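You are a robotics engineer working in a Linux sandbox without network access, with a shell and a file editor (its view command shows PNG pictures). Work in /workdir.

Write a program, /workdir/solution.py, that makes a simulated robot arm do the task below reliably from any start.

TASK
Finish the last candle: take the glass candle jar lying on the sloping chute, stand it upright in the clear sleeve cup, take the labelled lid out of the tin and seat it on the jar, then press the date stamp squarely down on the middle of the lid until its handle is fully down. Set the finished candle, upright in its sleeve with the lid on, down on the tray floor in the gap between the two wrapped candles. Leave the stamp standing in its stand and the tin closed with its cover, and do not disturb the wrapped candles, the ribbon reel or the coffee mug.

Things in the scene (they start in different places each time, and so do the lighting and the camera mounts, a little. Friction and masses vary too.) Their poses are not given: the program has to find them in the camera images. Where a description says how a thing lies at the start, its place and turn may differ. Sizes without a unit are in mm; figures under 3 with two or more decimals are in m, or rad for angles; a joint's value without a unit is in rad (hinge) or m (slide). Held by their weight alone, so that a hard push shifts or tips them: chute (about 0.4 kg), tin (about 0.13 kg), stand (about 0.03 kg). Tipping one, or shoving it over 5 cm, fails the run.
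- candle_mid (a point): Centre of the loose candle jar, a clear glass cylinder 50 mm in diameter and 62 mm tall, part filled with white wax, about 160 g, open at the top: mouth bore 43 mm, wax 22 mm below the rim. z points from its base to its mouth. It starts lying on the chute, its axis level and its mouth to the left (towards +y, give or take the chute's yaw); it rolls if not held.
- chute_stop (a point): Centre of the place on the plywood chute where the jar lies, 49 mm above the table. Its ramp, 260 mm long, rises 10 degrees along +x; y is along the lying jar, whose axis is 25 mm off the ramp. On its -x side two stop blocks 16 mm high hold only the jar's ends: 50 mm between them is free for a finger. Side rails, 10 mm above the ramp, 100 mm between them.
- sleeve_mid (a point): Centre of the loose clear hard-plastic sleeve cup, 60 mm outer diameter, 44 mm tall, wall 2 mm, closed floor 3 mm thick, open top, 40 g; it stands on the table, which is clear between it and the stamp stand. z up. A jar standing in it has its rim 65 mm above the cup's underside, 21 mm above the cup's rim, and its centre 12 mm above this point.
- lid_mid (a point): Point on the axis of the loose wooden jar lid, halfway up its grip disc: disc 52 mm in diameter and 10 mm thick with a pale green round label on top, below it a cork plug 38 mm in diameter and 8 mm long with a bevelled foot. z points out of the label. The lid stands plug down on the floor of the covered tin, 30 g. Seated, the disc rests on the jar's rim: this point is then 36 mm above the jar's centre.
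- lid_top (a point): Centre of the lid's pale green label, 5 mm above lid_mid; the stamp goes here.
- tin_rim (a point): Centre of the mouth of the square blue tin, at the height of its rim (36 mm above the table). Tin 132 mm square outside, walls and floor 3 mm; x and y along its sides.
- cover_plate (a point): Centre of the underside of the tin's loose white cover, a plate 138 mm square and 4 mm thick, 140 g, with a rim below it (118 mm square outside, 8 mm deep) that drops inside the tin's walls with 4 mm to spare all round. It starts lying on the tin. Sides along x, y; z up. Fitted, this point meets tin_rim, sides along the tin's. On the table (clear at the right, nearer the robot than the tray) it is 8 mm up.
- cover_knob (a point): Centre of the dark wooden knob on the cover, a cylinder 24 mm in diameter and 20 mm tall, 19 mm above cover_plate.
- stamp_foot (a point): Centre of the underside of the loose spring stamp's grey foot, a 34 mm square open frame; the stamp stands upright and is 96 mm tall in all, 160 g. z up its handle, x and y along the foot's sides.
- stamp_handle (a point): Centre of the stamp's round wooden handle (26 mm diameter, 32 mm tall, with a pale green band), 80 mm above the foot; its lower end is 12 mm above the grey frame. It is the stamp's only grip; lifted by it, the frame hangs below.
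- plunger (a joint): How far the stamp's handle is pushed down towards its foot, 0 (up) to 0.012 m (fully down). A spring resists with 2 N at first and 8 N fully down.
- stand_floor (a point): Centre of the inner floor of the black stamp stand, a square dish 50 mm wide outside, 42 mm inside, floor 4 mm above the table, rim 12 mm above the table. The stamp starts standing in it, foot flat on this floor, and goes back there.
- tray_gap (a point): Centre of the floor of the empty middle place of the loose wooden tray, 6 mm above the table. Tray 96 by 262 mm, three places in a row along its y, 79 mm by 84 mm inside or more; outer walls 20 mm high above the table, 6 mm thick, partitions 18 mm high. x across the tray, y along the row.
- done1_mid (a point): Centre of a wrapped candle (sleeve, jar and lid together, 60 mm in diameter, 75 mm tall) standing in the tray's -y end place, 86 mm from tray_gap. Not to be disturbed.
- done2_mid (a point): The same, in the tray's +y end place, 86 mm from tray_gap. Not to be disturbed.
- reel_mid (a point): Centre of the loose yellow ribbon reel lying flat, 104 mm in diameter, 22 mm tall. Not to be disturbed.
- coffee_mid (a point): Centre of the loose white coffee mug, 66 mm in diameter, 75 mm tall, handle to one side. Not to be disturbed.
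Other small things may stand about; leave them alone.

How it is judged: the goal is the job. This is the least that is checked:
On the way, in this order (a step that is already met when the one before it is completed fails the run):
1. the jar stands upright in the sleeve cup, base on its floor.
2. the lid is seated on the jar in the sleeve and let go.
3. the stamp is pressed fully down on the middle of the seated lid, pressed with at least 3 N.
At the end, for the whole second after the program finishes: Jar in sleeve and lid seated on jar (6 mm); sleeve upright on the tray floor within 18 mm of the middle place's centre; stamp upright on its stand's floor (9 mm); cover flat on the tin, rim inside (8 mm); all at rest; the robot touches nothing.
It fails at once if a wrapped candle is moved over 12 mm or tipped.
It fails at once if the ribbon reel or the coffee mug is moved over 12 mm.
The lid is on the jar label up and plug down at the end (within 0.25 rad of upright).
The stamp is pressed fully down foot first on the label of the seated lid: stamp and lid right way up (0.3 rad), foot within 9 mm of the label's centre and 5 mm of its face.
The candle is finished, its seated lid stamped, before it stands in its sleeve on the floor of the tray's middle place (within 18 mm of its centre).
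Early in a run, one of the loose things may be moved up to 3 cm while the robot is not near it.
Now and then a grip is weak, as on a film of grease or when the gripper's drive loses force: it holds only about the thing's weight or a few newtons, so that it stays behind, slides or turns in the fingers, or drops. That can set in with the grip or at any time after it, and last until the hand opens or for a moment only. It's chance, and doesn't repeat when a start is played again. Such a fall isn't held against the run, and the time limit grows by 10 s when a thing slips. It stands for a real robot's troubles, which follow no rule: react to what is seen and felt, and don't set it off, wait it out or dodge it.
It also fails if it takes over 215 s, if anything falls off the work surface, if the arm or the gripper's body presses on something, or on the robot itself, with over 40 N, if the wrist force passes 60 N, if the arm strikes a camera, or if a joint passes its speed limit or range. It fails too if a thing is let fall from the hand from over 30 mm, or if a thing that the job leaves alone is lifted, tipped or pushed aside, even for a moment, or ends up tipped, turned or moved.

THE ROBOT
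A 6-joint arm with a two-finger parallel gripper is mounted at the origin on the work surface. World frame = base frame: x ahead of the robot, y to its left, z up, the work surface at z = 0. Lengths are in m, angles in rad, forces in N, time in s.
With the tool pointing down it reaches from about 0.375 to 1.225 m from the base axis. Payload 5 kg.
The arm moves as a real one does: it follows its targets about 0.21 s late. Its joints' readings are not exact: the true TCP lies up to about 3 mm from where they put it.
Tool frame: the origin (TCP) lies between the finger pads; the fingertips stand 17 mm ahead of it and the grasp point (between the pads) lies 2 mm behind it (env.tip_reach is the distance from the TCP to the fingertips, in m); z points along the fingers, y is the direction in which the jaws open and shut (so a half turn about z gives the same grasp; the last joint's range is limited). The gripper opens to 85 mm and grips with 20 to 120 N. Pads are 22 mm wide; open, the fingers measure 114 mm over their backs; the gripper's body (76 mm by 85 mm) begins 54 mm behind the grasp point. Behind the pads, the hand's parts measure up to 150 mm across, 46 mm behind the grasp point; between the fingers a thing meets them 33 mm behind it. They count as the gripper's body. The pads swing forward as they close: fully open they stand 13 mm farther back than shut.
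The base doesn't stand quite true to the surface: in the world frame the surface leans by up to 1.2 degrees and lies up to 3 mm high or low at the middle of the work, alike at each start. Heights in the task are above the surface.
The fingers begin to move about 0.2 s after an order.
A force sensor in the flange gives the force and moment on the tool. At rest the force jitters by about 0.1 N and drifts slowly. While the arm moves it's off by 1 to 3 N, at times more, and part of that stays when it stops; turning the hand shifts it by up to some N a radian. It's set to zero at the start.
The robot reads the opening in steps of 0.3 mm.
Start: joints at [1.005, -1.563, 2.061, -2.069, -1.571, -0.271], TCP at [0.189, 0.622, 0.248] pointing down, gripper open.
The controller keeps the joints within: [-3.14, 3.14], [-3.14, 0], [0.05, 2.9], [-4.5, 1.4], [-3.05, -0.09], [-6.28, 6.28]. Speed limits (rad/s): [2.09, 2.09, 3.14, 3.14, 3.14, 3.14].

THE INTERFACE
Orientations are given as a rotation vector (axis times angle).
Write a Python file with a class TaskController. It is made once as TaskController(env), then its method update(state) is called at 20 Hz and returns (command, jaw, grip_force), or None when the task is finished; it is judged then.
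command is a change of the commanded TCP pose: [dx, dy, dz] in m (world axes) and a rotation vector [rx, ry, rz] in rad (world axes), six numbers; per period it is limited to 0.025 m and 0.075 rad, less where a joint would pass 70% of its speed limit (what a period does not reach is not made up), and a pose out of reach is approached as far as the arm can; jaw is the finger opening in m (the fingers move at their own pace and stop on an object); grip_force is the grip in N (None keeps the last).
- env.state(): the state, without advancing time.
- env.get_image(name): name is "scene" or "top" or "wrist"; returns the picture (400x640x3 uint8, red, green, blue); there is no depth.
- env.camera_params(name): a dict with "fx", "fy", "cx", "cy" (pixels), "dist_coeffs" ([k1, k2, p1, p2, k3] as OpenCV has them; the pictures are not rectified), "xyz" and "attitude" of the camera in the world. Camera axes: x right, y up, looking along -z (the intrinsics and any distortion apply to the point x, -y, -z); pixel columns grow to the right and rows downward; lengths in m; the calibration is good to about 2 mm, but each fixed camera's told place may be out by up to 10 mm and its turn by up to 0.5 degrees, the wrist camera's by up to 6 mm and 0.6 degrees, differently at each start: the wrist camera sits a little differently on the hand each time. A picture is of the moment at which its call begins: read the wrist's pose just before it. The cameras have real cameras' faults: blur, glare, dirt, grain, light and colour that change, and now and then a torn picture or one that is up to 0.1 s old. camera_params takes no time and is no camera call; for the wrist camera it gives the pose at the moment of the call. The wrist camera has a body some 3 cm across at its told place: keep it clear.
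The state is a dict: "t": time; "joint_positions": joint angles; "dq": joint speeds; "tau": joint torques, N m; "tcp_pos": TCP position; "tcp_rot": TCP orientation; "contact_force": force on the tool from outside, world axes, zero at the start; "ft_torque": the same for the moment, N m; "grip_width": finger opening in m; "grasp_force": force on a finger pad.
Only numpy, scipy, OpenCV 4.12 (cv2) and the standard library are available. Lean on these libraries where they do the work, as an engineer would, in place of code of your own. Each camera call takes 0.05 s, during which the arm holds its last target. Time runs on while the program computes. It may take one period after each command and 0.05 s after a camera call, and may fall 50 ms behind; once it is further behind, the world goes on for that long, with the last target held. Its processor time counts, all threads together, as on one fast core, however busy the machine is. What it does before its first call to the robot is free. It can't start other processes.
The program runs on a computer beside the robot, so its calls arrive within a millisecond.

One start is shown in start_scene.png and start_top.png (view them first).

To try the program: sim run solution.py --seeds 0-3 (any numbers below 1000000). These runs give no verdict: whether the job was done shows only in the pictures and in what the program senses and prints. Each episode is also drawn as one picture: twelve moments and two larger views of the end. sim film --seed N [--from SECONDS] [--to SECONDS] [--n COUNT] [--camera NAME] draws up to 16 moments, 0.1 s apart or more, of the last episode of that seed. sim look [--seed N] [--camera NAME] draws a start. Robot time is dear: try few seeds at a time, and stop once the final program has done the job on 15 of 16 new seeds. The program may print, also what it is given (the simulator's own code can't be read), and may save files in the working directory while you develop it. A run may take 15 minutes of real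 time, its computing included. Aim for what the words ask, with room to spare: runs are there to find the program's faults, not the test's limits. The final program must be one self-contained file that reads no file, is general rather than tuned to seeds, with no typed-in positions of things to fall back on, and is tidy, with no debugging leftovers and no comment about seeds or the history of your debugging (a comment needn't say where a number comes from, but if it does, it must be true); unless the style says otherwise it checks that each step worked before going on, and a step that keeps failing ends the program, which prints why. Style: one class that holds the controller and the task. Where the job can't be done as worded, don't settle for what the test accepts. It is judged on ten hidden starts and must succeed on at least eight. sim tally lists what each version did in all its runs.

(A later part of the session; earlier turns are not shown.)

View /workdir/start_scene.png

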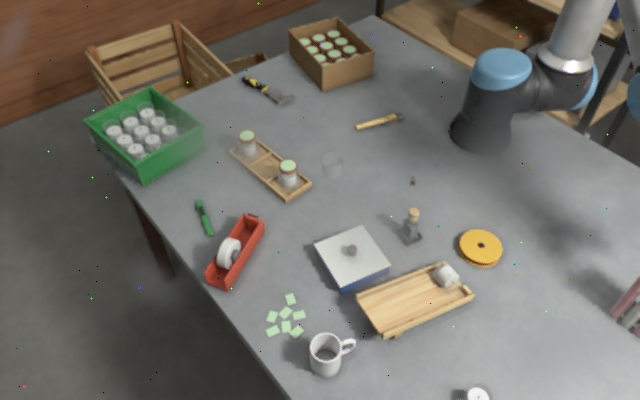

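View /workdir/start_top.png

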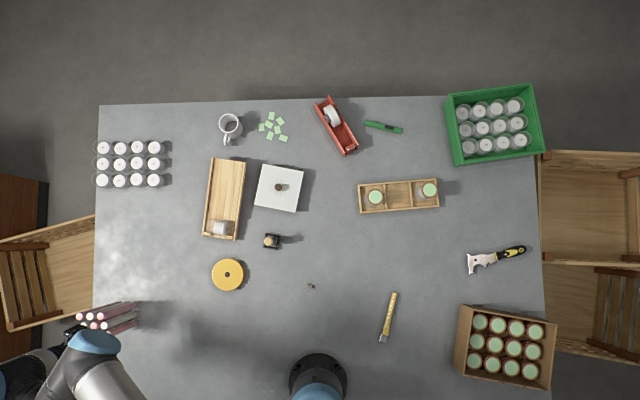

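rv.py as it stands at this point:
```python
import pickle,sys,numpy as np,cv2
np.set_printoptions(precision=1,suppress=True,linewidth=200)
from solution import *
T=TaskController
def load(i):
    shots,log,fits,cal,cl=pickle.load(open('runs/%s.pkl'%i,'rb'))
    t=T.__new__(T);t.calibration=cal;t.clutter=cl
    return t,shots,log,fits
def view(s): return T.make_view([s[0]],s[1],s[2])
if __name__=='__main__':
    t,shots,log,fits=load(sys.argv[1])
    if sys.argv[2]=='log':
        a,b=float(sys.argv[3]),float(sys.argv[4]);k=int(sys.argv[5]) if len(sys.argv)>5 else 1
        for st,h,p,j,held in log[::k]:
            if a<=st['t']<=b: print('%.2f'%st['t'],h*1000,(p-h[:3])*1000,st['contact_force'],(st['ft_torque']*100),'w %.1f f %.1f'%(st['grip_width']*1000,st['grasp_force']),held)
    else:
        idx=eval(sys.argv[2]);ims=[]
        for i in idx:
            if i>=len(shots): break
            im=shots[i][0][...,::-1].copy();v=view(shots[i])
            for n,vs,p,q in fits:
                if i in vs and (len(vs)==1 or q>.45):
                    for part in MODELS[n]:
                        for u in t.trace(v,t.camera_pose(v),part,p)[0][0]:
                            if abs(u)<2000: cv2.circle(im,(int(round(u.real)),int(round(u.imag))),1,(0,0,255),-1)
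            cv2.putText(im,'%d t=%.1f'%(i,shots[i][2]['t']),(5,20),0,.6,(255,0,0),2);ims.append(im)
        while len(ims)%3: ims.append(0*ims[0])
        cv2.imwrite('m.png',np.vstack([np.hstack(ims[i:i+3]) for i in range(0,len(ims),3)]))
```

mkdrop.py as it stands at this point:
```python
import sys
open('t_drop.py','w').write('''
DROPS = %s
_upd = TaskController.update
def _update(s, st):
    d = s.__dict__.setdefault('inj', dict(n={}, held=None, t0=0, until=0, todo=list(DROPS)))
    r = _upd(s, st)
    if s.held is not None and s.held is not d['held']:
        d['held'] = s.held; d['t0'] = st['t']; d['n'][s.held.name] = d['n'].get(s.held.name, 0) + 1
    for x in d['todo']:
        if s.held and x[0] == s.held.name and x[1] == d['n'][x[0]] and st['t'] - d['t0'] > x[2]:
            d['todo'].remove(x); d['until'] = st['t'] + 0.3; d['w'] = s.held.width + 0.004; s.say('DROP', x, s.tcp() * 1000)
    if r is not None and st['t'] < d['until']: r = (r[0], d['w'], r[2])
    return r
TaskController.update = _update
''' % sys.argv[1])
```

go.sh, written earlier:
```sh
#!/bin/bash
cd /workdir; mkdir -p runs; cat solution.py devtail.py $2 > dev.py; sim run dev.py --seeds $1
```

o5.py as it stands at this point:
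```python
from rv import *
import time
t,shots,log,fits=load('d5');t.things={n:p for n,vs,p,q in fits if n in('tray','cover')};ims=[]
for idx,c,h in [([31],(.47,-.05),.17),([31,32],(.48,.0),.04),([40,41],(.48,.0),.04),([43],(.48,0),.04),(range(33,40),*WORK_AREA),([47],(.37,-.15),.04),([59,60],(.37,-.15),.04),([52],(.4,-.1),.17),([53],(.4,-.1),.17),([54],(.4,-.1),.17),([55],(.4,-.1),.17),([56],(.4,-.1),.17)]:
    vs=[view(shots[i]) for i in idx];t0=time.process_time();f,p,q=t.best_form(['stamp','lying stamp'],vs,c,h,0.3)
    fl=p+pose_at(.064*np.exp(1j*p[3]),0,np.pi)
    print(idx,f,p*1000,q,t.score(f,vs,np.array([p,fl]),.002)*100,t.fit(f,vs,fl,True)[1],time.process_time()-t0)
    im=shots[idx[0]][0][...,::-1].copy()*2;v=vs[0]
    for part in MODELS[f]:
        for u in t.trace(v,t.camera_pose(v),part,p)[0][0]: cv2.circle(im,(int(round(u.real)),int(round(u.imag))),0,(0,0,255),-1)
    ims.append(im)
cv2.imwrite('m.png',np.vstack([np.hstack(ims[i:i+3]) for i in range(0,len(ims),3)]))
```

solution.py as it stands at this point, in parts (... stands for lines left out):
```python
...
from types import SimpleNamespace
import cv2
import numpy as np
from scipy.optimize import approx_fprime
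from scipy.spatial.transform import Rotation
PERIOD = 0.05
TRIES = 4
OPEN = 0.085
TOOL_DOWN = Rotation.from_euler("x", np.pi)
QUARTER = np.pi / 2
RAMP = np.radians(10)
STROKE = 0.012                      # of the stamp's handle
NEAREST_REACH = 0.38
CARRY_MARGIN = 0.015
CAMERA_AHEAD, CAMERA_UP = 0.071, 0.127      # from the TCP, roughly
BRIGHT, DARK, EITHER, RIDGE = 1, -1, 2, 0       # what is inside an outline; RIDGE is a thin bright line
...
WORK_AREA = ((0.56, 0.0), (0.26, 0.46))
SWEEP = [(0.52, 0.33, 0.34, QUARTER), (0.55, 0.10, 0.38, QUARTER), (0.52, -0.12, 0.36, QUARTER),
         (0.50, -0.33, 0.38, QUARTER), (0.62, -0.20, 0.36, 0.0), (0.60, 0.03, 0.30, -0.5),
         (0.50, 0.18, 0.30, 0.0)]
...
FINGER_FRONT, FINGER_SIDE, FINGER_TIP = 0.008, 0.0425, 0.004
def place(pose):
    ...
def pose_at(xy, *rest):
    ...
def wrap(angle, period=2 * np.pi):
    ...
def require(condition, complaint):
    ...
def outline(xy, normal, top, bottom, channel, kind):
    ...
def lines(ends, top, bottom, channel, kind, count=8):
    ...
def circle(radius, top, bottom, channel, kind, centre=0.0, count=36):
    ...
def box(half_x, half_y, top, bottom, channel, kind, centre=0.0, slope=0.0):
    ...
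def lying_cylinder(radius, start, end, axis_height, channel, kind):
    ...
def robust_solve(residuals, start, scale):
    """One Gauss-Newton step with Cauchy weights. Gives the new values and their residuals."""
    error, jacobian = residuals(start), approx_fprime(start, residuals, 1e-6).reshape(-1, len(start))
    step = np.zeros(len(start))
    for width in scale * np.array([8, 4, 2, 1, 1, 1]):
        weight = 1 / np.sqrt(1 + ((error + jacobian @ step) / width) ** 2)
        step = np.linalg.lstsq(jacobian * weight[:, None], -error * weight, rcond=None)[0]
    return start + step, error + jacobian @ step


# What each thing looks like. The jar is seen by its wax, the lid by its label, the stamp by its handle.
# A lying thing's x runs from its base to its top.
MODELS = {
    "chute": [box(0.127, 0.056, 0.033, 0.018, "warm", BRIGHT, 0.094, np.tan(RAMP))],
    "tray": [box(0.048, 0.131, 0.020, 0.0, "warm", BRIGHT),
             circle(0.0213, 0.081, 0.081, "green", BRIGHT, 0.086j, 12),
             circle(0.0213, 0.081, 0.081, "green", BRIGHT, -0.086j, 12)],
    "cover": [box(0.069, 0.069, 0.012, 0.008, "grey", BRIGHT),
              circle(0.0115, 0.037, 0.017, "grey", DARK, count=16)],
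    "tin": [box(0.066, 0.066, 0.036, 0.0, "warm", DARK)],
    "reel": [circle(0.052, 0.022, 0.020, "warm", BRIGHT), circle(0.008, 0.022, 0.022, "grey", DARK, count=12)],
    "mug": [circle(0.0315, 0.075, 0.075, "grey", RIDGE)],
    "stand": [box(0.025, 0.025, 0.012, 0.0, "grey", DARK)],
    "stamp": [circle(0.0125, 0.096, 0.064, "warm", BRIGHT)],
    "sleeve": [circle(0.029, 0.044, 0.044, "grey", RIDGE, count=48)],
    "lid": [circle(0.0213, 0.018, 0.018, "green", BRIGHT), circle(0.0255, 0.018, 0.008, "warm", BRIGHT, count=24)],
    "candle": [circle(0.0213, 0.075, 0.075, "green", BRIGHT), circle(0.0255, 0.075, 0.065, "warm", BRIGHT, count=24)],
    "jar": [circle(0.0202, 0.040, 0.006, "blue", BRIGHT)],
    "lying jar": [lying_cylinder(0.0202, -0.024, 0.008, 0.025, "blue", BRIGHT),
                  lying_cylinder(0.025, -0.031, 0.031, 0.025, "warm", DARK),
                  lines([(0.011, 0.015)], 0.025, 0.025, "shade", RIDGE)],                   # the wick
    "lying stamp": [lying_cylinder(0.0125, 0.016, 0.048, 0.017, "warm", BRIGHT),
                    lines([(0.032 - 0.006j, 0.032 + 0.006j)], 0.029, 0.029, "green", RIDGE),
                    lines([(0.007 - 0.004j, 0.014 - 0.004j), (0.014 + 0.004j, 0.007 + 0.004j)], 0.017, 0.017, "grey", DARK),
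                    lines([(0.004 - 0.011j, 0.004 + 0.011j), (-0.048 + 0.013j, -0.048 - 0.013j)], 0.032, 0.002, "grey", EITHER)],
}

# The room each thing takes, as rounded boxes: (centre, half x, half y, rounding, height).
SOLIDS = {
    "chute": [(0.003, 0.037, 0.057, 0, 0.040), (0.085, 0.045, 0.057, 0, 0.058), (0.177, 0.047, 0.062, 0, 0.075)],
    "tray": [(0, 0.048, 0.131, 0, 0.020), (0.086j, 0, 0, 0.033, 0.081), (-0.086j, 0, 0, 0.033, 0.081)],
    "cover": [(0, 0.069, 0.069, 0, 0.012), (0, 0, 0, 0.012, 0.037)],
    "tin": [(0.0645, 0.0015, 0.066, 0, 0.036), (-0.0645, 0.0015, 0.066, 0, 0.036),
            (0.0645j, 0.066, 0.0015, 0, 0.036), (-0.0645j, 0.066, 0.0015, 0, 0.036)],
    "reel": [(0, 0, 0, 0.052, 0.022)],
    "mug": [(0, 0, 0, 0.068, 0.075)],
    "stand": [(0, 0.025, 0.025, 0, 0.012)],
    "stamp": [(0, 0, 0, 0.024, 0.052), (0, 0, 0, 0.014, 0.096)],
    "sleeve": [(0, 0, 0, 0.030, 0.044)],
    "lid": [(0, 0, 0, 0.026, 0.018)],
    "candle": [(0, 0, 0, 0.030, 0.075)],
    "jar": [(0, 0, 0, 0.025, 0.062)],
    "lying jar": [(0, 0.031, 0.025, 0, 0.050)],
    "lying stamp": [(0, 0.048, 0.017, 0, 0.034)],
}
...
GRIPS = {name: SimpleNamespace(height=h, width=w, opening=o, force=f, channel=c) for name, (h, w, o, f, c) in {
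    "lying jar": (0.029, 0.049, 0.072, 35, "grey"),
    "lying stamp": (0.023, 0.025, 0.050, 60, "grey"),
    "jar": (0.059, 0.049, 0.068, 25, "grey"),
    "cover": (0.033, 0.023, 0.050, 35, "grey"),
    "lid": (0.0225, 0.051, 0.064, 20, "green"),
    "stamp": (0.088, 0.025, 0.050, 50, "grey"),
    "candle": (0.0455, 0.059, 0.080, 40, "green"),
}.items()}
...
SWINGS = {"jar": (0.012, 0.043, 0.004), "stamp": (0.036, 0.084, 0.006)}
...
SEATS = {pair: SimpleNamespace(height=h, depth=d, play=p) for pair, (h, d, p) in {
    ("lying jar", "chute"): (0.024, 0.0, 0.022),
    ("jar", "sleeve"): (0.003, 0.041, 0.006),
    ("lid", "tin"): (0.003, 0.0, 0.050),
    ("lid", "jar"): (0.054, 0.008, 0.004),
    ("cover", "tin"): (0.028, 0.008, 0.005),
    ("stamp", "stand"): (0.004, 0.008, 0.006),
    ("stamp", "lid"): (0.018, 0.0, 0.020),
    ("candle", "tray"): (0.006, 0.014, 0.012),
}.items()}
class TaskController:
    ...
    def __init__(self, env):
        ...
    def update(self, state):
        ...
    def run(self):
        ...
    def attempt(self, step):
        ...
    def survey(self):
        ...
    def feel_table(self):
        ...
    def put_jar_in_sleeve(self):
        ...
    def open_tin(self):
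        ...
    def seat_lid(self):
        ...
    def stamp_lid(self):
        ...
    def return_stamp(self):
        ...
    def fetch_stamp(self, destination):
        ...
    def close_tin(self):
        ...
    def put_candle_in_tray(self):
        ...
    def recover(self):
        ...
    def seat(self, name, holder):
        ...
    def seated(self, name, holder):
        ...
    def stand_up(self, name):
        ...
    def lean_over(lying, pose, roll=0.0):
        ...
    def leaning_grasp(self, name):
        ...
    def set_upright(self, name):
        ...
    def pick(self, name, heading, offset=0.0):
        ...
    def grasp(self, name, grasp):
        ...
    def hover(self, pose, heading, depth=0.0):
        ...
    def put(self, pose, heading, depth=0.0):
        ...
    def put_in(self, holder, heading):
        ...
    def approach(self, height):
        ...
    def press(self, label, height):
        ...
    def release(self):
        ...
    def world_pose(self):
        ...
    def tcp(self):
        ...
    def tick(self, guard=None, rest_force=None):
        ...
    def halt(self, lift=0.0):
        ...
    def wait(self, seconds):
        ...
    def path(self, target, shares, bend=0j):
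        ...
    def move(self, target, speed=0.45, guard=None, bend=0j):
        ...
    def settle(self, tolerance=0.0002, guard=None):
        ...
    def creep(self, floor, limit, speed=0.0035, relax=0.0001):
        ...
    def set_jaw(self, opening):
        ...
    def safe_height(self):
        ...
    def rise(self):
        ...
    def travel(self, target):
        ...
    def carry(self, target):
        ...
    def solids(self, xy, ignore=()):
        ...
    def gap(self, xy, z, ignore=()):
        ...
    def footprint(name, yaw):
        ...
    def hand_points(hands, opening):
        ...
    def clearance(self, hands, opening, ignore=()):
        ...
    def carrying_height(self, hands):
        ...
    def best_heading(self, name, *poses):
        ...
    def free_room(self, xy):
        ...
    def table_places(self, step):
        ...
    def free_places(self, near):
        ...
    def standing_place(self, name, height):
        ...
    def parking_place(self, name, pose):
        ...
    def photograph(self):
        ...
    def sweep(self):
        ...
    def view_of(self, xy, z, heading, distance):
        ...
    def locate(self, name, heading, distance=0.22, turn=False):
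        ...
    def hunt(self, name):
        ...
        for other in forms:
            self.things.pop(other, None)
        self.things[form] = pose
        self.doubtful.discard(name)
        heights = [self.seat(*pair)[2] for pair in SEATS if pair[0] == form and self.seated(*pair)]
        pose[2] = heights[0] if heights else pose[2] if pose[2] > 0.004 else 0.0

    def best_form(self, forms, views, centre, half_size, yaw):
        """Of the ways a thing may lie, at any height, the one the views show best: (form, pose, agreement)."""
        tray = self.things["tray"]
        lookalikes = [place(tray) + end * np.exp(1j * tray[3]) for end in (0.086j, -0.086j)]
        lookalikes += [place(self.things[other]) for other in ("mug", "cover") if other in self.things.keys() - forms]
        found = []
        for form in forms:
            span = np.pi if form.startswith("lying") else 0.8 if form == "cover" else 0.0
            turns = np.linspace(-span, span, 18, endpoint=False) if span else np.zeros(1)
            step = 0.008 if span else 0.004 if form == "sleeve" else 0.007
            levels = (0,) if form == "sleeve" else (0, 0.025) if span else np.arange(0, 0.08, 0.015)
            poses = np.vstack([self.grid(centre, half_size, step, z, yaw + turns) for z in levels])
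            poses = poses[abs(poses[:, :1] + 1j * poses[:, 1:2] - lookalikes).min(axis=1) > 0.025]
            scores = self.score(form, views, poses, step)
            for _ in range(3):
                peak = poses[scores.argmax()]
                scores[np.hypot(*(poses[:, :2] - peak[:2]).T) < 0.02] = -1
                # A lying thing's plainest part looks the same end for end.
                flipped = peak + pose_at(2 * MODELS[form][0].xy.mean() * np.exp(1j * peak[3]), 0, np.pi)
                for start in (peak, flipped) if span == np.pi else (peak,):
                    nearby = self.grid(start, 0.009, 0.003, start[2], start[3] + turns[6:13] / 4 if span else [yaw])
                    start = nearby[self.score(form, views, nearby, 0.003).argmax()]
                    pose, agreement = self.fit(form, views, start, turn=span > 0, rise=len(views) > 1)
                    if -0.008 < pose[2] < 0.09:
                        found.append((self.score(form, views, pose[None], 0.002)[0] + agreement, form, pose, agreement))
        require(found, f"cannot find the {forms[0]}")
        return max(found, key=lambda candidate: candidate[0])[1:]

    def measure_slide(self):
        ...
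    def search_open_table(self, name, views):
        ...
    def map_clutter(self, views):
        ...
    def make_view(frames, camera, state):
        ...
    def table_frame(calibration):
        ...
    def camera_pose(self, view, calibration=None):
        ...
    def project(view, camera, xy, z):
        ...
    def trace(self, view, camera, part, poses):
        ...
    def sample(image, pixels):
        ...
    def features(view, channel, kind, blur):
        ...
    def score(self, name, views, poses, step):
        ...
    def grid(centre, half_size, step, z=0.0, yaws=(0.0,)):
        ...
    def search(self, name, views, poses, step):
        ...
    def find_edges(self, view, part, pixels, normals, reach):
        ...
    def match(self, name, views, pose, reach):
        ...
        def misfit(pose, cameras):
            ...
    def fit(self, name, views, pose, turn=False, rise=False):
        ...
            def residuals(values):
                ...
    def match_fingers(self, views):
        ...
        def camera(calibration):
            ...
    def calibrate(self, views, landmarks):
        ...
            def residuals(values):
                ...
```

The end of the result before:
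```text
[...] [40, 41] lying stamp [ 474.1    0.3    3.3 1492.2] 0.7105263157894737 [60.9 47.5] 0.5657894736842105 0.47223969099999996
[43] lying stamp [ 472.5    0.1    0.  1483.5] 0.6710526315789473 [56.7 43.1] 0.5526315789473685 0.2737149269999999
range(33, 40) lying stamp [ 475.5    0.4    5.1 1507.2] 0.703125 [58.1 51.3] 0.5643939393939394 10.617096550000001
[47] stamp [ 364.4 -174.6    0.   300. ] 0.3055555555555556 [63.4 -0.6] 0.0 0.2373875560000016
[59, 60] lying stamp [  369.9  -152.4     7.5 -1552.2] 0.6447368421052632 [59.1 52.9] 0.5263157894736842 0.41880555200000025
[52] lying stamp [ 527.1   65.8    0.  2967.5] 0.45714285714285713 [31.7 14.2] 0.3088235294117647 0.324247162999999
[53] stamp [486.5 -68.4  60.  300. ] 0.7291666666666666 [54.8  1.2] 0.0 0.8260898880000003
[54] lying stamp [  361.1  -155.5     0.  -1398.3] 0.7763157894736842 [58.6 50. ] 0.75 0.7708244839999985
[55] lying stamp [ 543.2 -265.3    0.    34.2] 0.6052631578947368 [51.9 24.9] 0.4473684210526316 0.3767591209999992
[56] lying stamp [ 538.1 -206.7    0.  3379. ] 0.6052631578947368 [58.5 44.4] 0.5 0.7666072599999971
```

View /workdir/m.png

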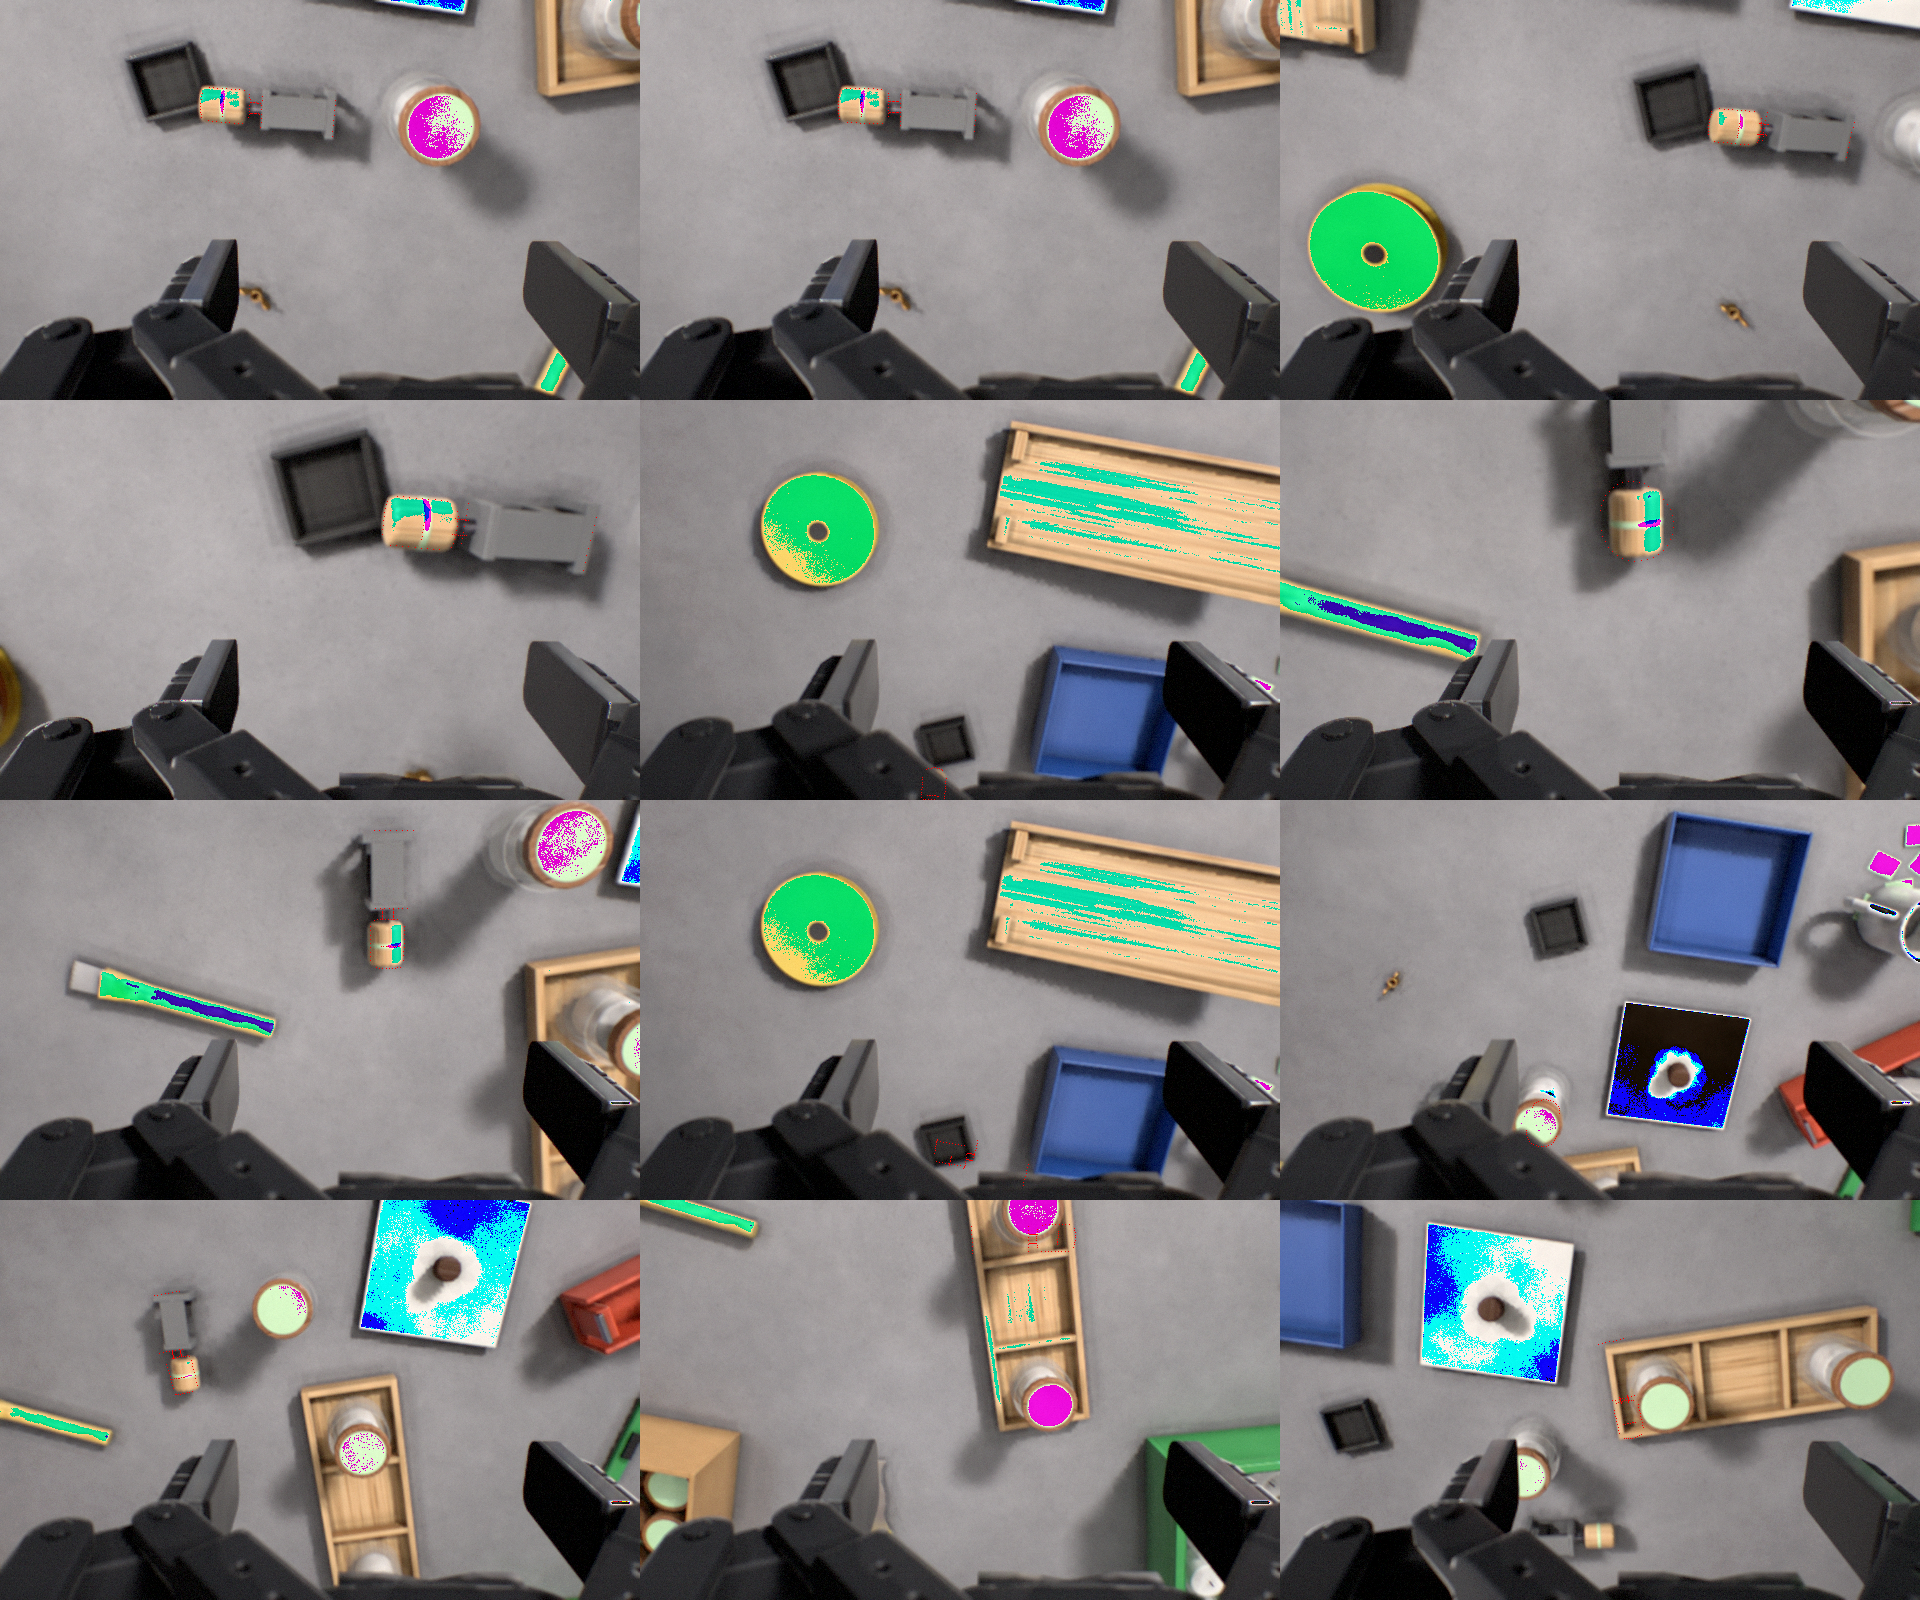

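```bash
cd /workdir; cat > o6.py <<'E'
from rv import *
t,shots,log,fits=load('d5');rows=[]
for i,c,yaw in [(31,.4735+0j,1.50),(44,.4735+0j,1.5),(49,.370-.150j,-1.55),(56,.370-.150j,-1.55)]:
    v=view(shots[i]);row=[]
    for z in (.017,.034):
        xy=c+np.exp(1j*yaw)*(np.arange(-.07,.07,.0002)+1j*np.arange(.025,-.025,-.0002)[:,None])
        im=cv2.convertScaleAbs(t.sample(shots[i][0][...,::-1].copy(),t.project(v,t.camera_pose(v),xy,z)),alpha=1.8)
        for k in range(0,700,50): cv2.line(im,(k,0),(k,15 if k!=350 else 40),(0,0,255))
        row.append(im)
    rows.append(np.hstack(row))
cv2.imwrite('m.png',np.vstack(rows))
E
python3 o6.py
```

View /workdir/m.png

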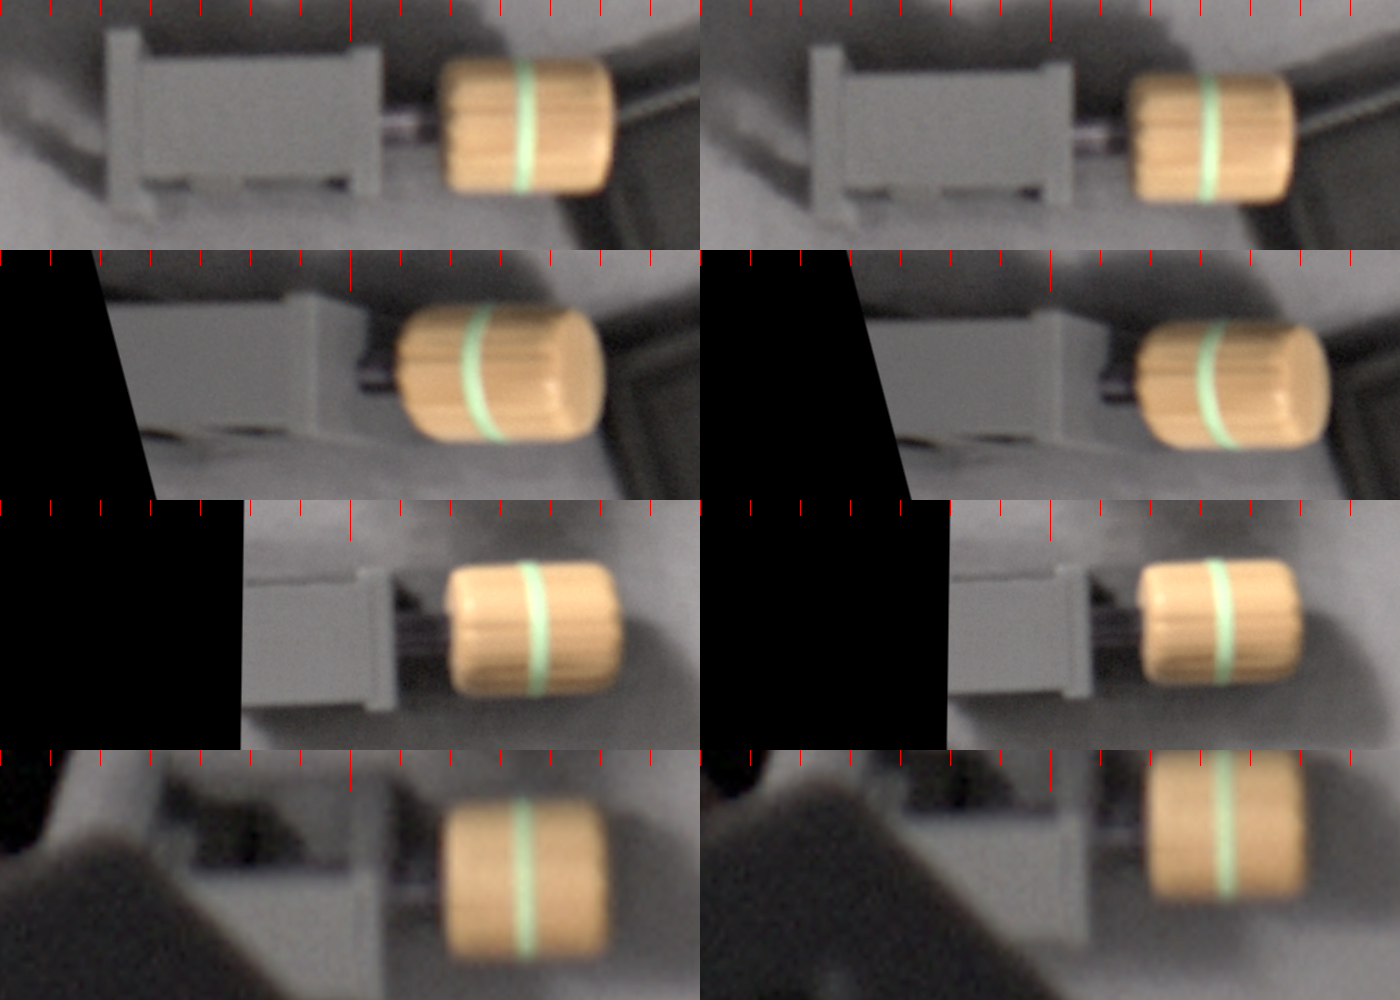

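```bash
cd /workdir; python3 - <<'E'
s=open('solution.py').read()
def between(a,b): return s[s.index(a):s.index(b)]
def rep(a,b):
    global s
    assert s.count(a)>=1,a
    s=s.replace(a,b)
rep(between('                    lines([(0.007 - 0.004j','}\n\n# The room'),'''                    lines([(0.004 - 0.011j, 0.004 + 0.011j)], 0.030, 0.004, "grey", BRIGHT),
                    lines([(-0.040 - 0.012j, -0.004 - 0.012j), (-0.004 + 0.012j, -0.040 + 0.012j),
                           (-0.048 + 0.013j, -0.048 - 0.013j)], 0.031, 0.031, "grey", EITHER)],
''')
rep(between("        tray = self.things[\"tray\"]\n        lookalikes","            scores = self.score(form, views, poses, step)"),'''        found = []
        for form in forms:
            span = np.pi if form.startswith("lying") else 0.8 if form == "cover" else 0.0
            turns = np.linspace(-span, span, 18, endpoint=False) if span else np.zeros(1)
            step = 0.008 if span else 0.004
            poses = self.resting_poses(form, self.grid(centre, half_size, step, 0, yaw + turns), forms)
            if not len(poses):
                continue
''')
rep("    def best_form(self",'''    def resting_poses(self, form, poses, ignore):
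        """Raise the poses onto whatever stands there, leaving out places where only lookalikes can be."""
        xy = poses[:, 0] + 1j * poses[:, 1] + MODELS[form][0].xy.mean() * np.exp(1j * poses[:, 3])
        poses[:, 2] = np.max([np.where(beside < 0, top, 0.0) for beside, top in self.solids(xy, ignore)], axis=0)
        possible = poses[:, 2] < 0.06
        if form == "cover":
            return np.vstack([poses[possible], poses * [1, 1, 0, 1] + [0, 0, 0.028, 0]])
        possible &= self.gap(xy, 0.0, self.things.keys() - {"tray", "reel", "mug"}) > 0.01
        for (name, holder), seat in SEATS.items():
            if name == form and holder in self.things:
                inside = abs(xy - place(self.things[holder])) < seat.play + 0.012
                poses[inside, 2], possible[inside] = self.seat(name, holder)[2], True
        return poses[possible]

    def best_form(self''')
rep("Of the ways a thing may lie, at any height, the one","Of the ways a thing may lie, the one")
rep("if -0.008 < pose[2] < 0.09:","if -0.008 < pose[2] < start[2] + 0.03:")
open('solution.py','w').write(s)
E
sed -i "s/t.things={n:p for n,vs,p,q in fits if n in('tray','cover')}/t.things={n:p for n,vs,p,q in fits if n in('tray','cover','lid','jar','sleeve','reel','chute','tin','stand')}/" o5.py; python3 o5.py
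python3 mkdrop.py "[('jar',1,2.3),('stamp',1,1.3)]"; ./go.sh 6 t_drop.py
```

```text
[31] lying stamp [ 473.7    0.5    0.  1502.1] 0.7105263157894737 [80.3 53.4] 0.5263157894736842 0.436984719
[31, 32] lying stamp [ 474.7    0.2    7.7 1514.9] 0.7763157894736842 [78.1 50.8] 0.5882352941176471 0.45516117
[40, 41] lying stamp [ 474.6    0.2    3.9 1505. ] 0.8289473684210527 [78.6 58.1] 0.6644736842105263 0.41250360200000014
[43] lying stamp [ 473.8   -0.3    0.  1519.8] 0.618421052631579 [67.7 56.2] 0.5526315789473685 0.23306281900000014
range(33, 40) lying stamp [ 475.5    0.1    4.7 1500.3] 0.8023255813953488 [73.2 56. ] 0.5909090909090909 5.931745919000001
[47] lying stamp [  372.5  -153.6     0.  -1636.2] 0.5737704918032787 [60.2 56.2] 0.4605263157894737 0.24153434699999998
[59, 60] lying stamp [  366.6  -154.2    -1.8 -1467.4] 0.6710526315789473 [72.2 58.9] 0.5263157894736842 0.4591791609999998
[52] lying stamp [  488.9    57.      0.  -2320.4] 0.2138157894736842 [21.5  4.7] 0.0 0.23336888000000044
[53] stamp [ 565.  -157.4    0.   300. ] 0.3819444444444444 [34.1  2.4] 0.0 0.5555854870000001
[54] lying stamp [ 368. -154.    0. 4768.] 0.9736842105263158 [88.  57.1] 0.6875 0.5490723539999998
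[55] lying stamp [ 235.6 -250.5    0.  -241.2] 0.4782608695652174 [34.7 28.7] 0.3157894736842105 0.31689597399999947
[56] lying stamp [  367.   -153.1     0.  -1569.7] 0.7727272727272727 [65.5 52.7] 0.5263157894736842 0.49958853299999895
seed 6: ran (192.5 s, 2.9 s of it while the program computed)
  peaks (forces smoothed over 0.04 s; joint_speed as a share of its limit): {'wrist_N': 21.98, 'joint_speed': 0.44}
  printed:
    id 455568
    14.2 calib [  6.1   2.5   0.9  -2.1   1.3   6.3 -15.5  -8.6  -7.9]
    14.2 fit sleeve v0 [347.1  20.8   0.    0. ] 0.42 
    14.2 fit sleeve v0 [ 767.8 -125.5    0.     0. ] 0.69 
    14.2 fit mug v0 [698.6 201.2   0.    0. ] 1.00 
    20.4 creep None True above floor 6.7
    23.9 fit chute v7 [523.4 314.6   0.   30. ] 0.76 [-0.5 -0.1  0.  -0.3]
    27.1 grip 49.1 36 N [ 523.   327.6   53.  1600.8 -174.5  785.4]
    32.5 creep lying jar True above floor 27.6
    34 s, put jar in sleeve: the jar moved in the fingers
    36.4 fit jar v9 [ 542.5  148.6    0.  1675.8] 0.94 [  3.  -10.4   0.    0. ]
    36.4 fit jar v9 [ 640.1  -11.9   40.  1675.8] 0.42 [ 100.6 -170.9   40.     0. ]
    36.4 fit jar v9 [ 637.2   11.3   40.  1675.8] 0.28 [  97.6 -147.7   40.     0. ]
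    36.4 fit lying jar v9 [  545.    141.1     0.  -1251.5] 0.44 
    36.4 fit lying jar v9 [ 543.7  154.3    0.  1468.7] 0.41 
    36.4 fit lying jar v9 [ 464.9  306.9    0.  1645.9] 0.39 
    36.4 fit lying jar v9 [ 465.8  290.5    0.  4764.9] 0.45 
    36.4 fit lying jar v9 [647.1  -5.2  40.  467.7] 0.00 
    36.4 fit lying jar v9 [ 634.    -7.    40.  3276.3] 0.34 
    36.4 HUNT v9 jar [ 542.5  148.6    0.  1675.8] 0.94
    39.6 HUNT v10 jar [ 542.1  148.9    0.7 1675.8] 0.88
    41.7 fit sleeve v12 [ 788.1 -111.2    0.     0. ] 0.42 [20.4 14.3  0.   0. ]
    42.8 fit sleeve v13 [ 790.1 -109.9    0.     0. ] 0.44 [22.3 15.5  0.   0. ]
    44.2 fit sleeve v14 [ 777.7 -116.5    0.     0. ] 0.35 [9.9 9.  0.  0. ]
    44 s, put jar in sleeve: cannot see the sleeve
    46.9 fit sleeve v15 [ 788.  -112.6    0.     0. ] 0.44 [20.2 12.9  0.   0. ]
    46.9 fit sleeve v15 [914.8 -42.1   0.    0. ] 0.54 [147.1  83.4   0.    0. ]
    46.9 fit sleeve v15 [ 897.5 -204.3    0.     0. ] 0.48 [129.8 -78.9   0.    0. ]
    46.9 HUNT v15 sleeve [914.8 -42.1   0.    0. ] 0.54
    50.0 fit sleeve v16 [869.5  -6.2  -2.3   0. ] 0.41 [101.8 119.3  -2.3   0. ]
    50.0 HUNT v16 sleeve [899.5 -73.3  -1.2   0. ] 0.38
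    64.0 fit sleeve v18 [467.9 141.6  -0.9   0. ] 0.85 [-299.9  267.1   -0.9    0. ]
    64.0 fit sleeve v18 [349.1  23.1   5.    0. ] 0.41 [-418.7  148.6    5.     0. ]
    64.0 fit sleeve v18 [ 780.8 -129.1  -21.7    0. ] 0.72 [ 13.   -3.7 -21.7   0. ]
    64.0 HUNT v18 sleeve [467.9 141.6  -0.9   0. ] 0.85
    68.6 fit sleeve v25 [468.9 141.5   1.2   0. ] 0.82 [-298.9  267.     1.2    0. ]
    68.6 HUNT v25 sleeve [468.9 141.5   1.2   0. ] 0.82
    70.5 fit sleeve v27 [468.  141.3   0.    0. ] 0.77 [-0.9 -0.3  0.   0. ]
    71.8 fit jar v28 [ 541.1  148.7    0.  1675.8] 0.92 [-1.  -0.2  0.   0. ]
    74.2 grip 49.4 25 N [541.1 148.7  59.  785.4   0.    0. ]
    76.9 DROP ('jar', 1, 2.3) [467.9 141.3 113.2]
    78 s, put jar in sleeve: the jar slipped out of the fingers
    80.9 fit jar v31 [ 457.   145.     3.  1675.8] 0.64 [-11.    3.7   3.    0. ]
    80.9 fit jar v31 [ 545.9   43.3   40.  1675.8] 0.31 [ 78. -98.  40.   0.]
    80.9 fit jar v31 [ 465.6  154.9   44.  1675.8] 0.81 [-2.4 13.6 44.   0. ]
    80.9 fit lying jar v31 [ 457.7  147.    44.  3831.6] 0.21 
    80.9 fit lying jar v31 [ 469.5  155.2   44.  6765.7] 0.33 
    80.9 fit lying jar v31 [477.3 295.3   0.  413.9] 0.26 
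    80.9 fit lying jar v31 [ 460.7  289.3    0.  3768.5] 0.26 
    80.9 fit lying jar v31 [ 474.2  237.9    0.  2922.9] 0.31 
    80.9 fit lying jar v31 [ 480.9  246.     0.  5902. ] 0.29 
    80.9 HUNT v31 jar [ 465.6  154.9   44.  1675.8] 0.81
    84.2 HUNT v32 jar [ 457.   145.2    4.  1675.8] 0.78
    85.6 fit sleeve v34 [454.8 145.7   0.    0. ] 0.83 [-13.1   4.5   0.    0. ]
    86.5 fit jar v35 [ 456.7  145.3    4.  1675.8] 0.89 [-0.3  0.1  0.   0. ]
    88.8 grip 49.4 25 N [456.7 145.3  63.  785.4   0.    0. ]
    94.4 creep jar True above floor 6.7
    96.6 fit jar v38 [ 454.3  145.9    3.  1675.8] 0.89 [-0.6  0.2  0.   0. ]
    98.3 fit cover v39 [598.3  -1.1  28.  169. ] 0.94 [ 0.   0.1  0.  -1.9]
    101.0 grip 22.6 35 N [598.3  -1.1  61.  785.4   0.    0. ]
    105.7 creep cover True above floor 4.0
    108.6 fit tin v42 [599.3  -2.2   0.  173.1] 1.00 [ 1.  -1.1  0.   4.1]
    109.9 fit lid v43 [592.   -8.6   3.  173.1] 1.00 [-7.4 -6.4  0.   0. ]
    112.5 grip 50.3 20 N [592.   -8.6  25.5 916.3   0.    0. ]
    118.6 creep lid True above floor 4.8
    120.8 fit lid v46 [454.7 145.7  57.  173.1] 1.00 [ 0.4 -0.2  0.   0. ]
    122.7 fit stamp v47 [ 487.5 -161.4    4.   315.6] 0.94 [-0.2  0.3  0.   0. ]
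    122.7 fit stand v47 [ 487.7 -159.7    0.   235.3] 0.58 [ -2.9   1.9   0.  -80.3]
    125.0 grip 24.4 50 N [ 487.5 -161.4   92.   916.3    0.     0. ]
    126.5 DROP ('stamp', 1, 1.3) [ 483.2 -118.2  177.9]
    127 s, stamp lid: the stamp slipped out of the fingers
    129.9 fit stamp v49 [478.1 -29.3  12.  235.3] 0.97 [ 11.3 -72.   12.    0. ]
    129.9 fit stamp v49 [ 625.7 -120.     0.   235.3] 0.53 [ 158.9 -162.7    0.     0. ]
    129.9 fit stamp v49 [446.4   6.9  12.  235.3] 0.00 [-20.5 -35.8  12.    0. ]
    129.9 fit lying stamp v49 [443.1 -73.5  12.  631.8] 0.32 
    129.9 fit lying stamp v49 [ 499.8  -42.6   12.  3604.1] 0.51 
    129.9 fit lying stamp v49 [  469.7   -25.     12.  -1578.7] 0.57 
    129.9 fit lying stamp v49 [ 472.2  -89.4   12.  1665.1] 0.50 
    129.9 fit lying stamp v49 [ 472.2  -89.4   12.  1663.6] 0.51 
    129.9 fit lying stamp v49 [ 469.   -25.    12.  4737.5] 0.50 
    129.9 HUNT v49 stamp [478.1 -29.3  12.  235.3] 0.97
    133.2 HUNT v50 stamp [477.5 -29.4  11.1 235.3] 0.93
    135.1 fit lid v52 [454.7 145.6  57.  173.1] 1.00 [-0.  -0.1  0.   0. ]
    136.7 fit stamp v53 [477.5 -28.9  11.1 235.3] 0.89 [-0.   0.4  0.   0. ]
    139.0 grip 24.4 50 N [477.5 -28.9  99.1 916.3   0.    0. ]
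    143.6 creep stamp True above floor 4.8
    147.7 creep stamp True above floor 2.7
    155.5 creep stamp True above floor 3.0
    157.8 fit stamp v57 [ 487.4 -161.2    4.   235.3] 0.92 [-0.1  0.2  0.   0. ]
    159.5 fit tin v58 [599.6  -2.3   0.  173.4] 1.00 [ 0.3 -0.2  0.   0.3]
    161.1 fit cover v59 [430.7 -20.6   0.  167.1] 0.96 [ 0.7 -0.6  0.  -1.9]
    163.9 grip 22.6 35 N [430.7 -20.6  33.  916.3   0.    0. ]
    166.7 SLIDE cover 0.0030706392862671237
    170.1 creep cover True above floor 6.3
    172.6 fit cover v62 [600.1  -2.4  28.  173.5] 0.94 [ 0.5 -0.1  0.   0.1]
    174.5 fit tray v63 [ 629.3 -282.1    0.   189. ] 0.58 [ -0.1   0.4   0.  -12.7]
    176.8 fit lid v64 [454.7 145.6  57.  173.1] 1.00 [-0.  0.  0.  0.]
    179.4 grip 58.2 40 N [454.7 145.6  45.5 916.3   0.    0. ]
    188.7 creep candle True above floor 3.8
    191.1 fit candle v67 [ 628.1 -282.3    6.  1016.6] 0.93 [-1.2 -0.3  0.   0. ]
    Finished after 191 s.
seed 6 drawn, picture: /workdir/pics/film_29_6.png
1 run
```

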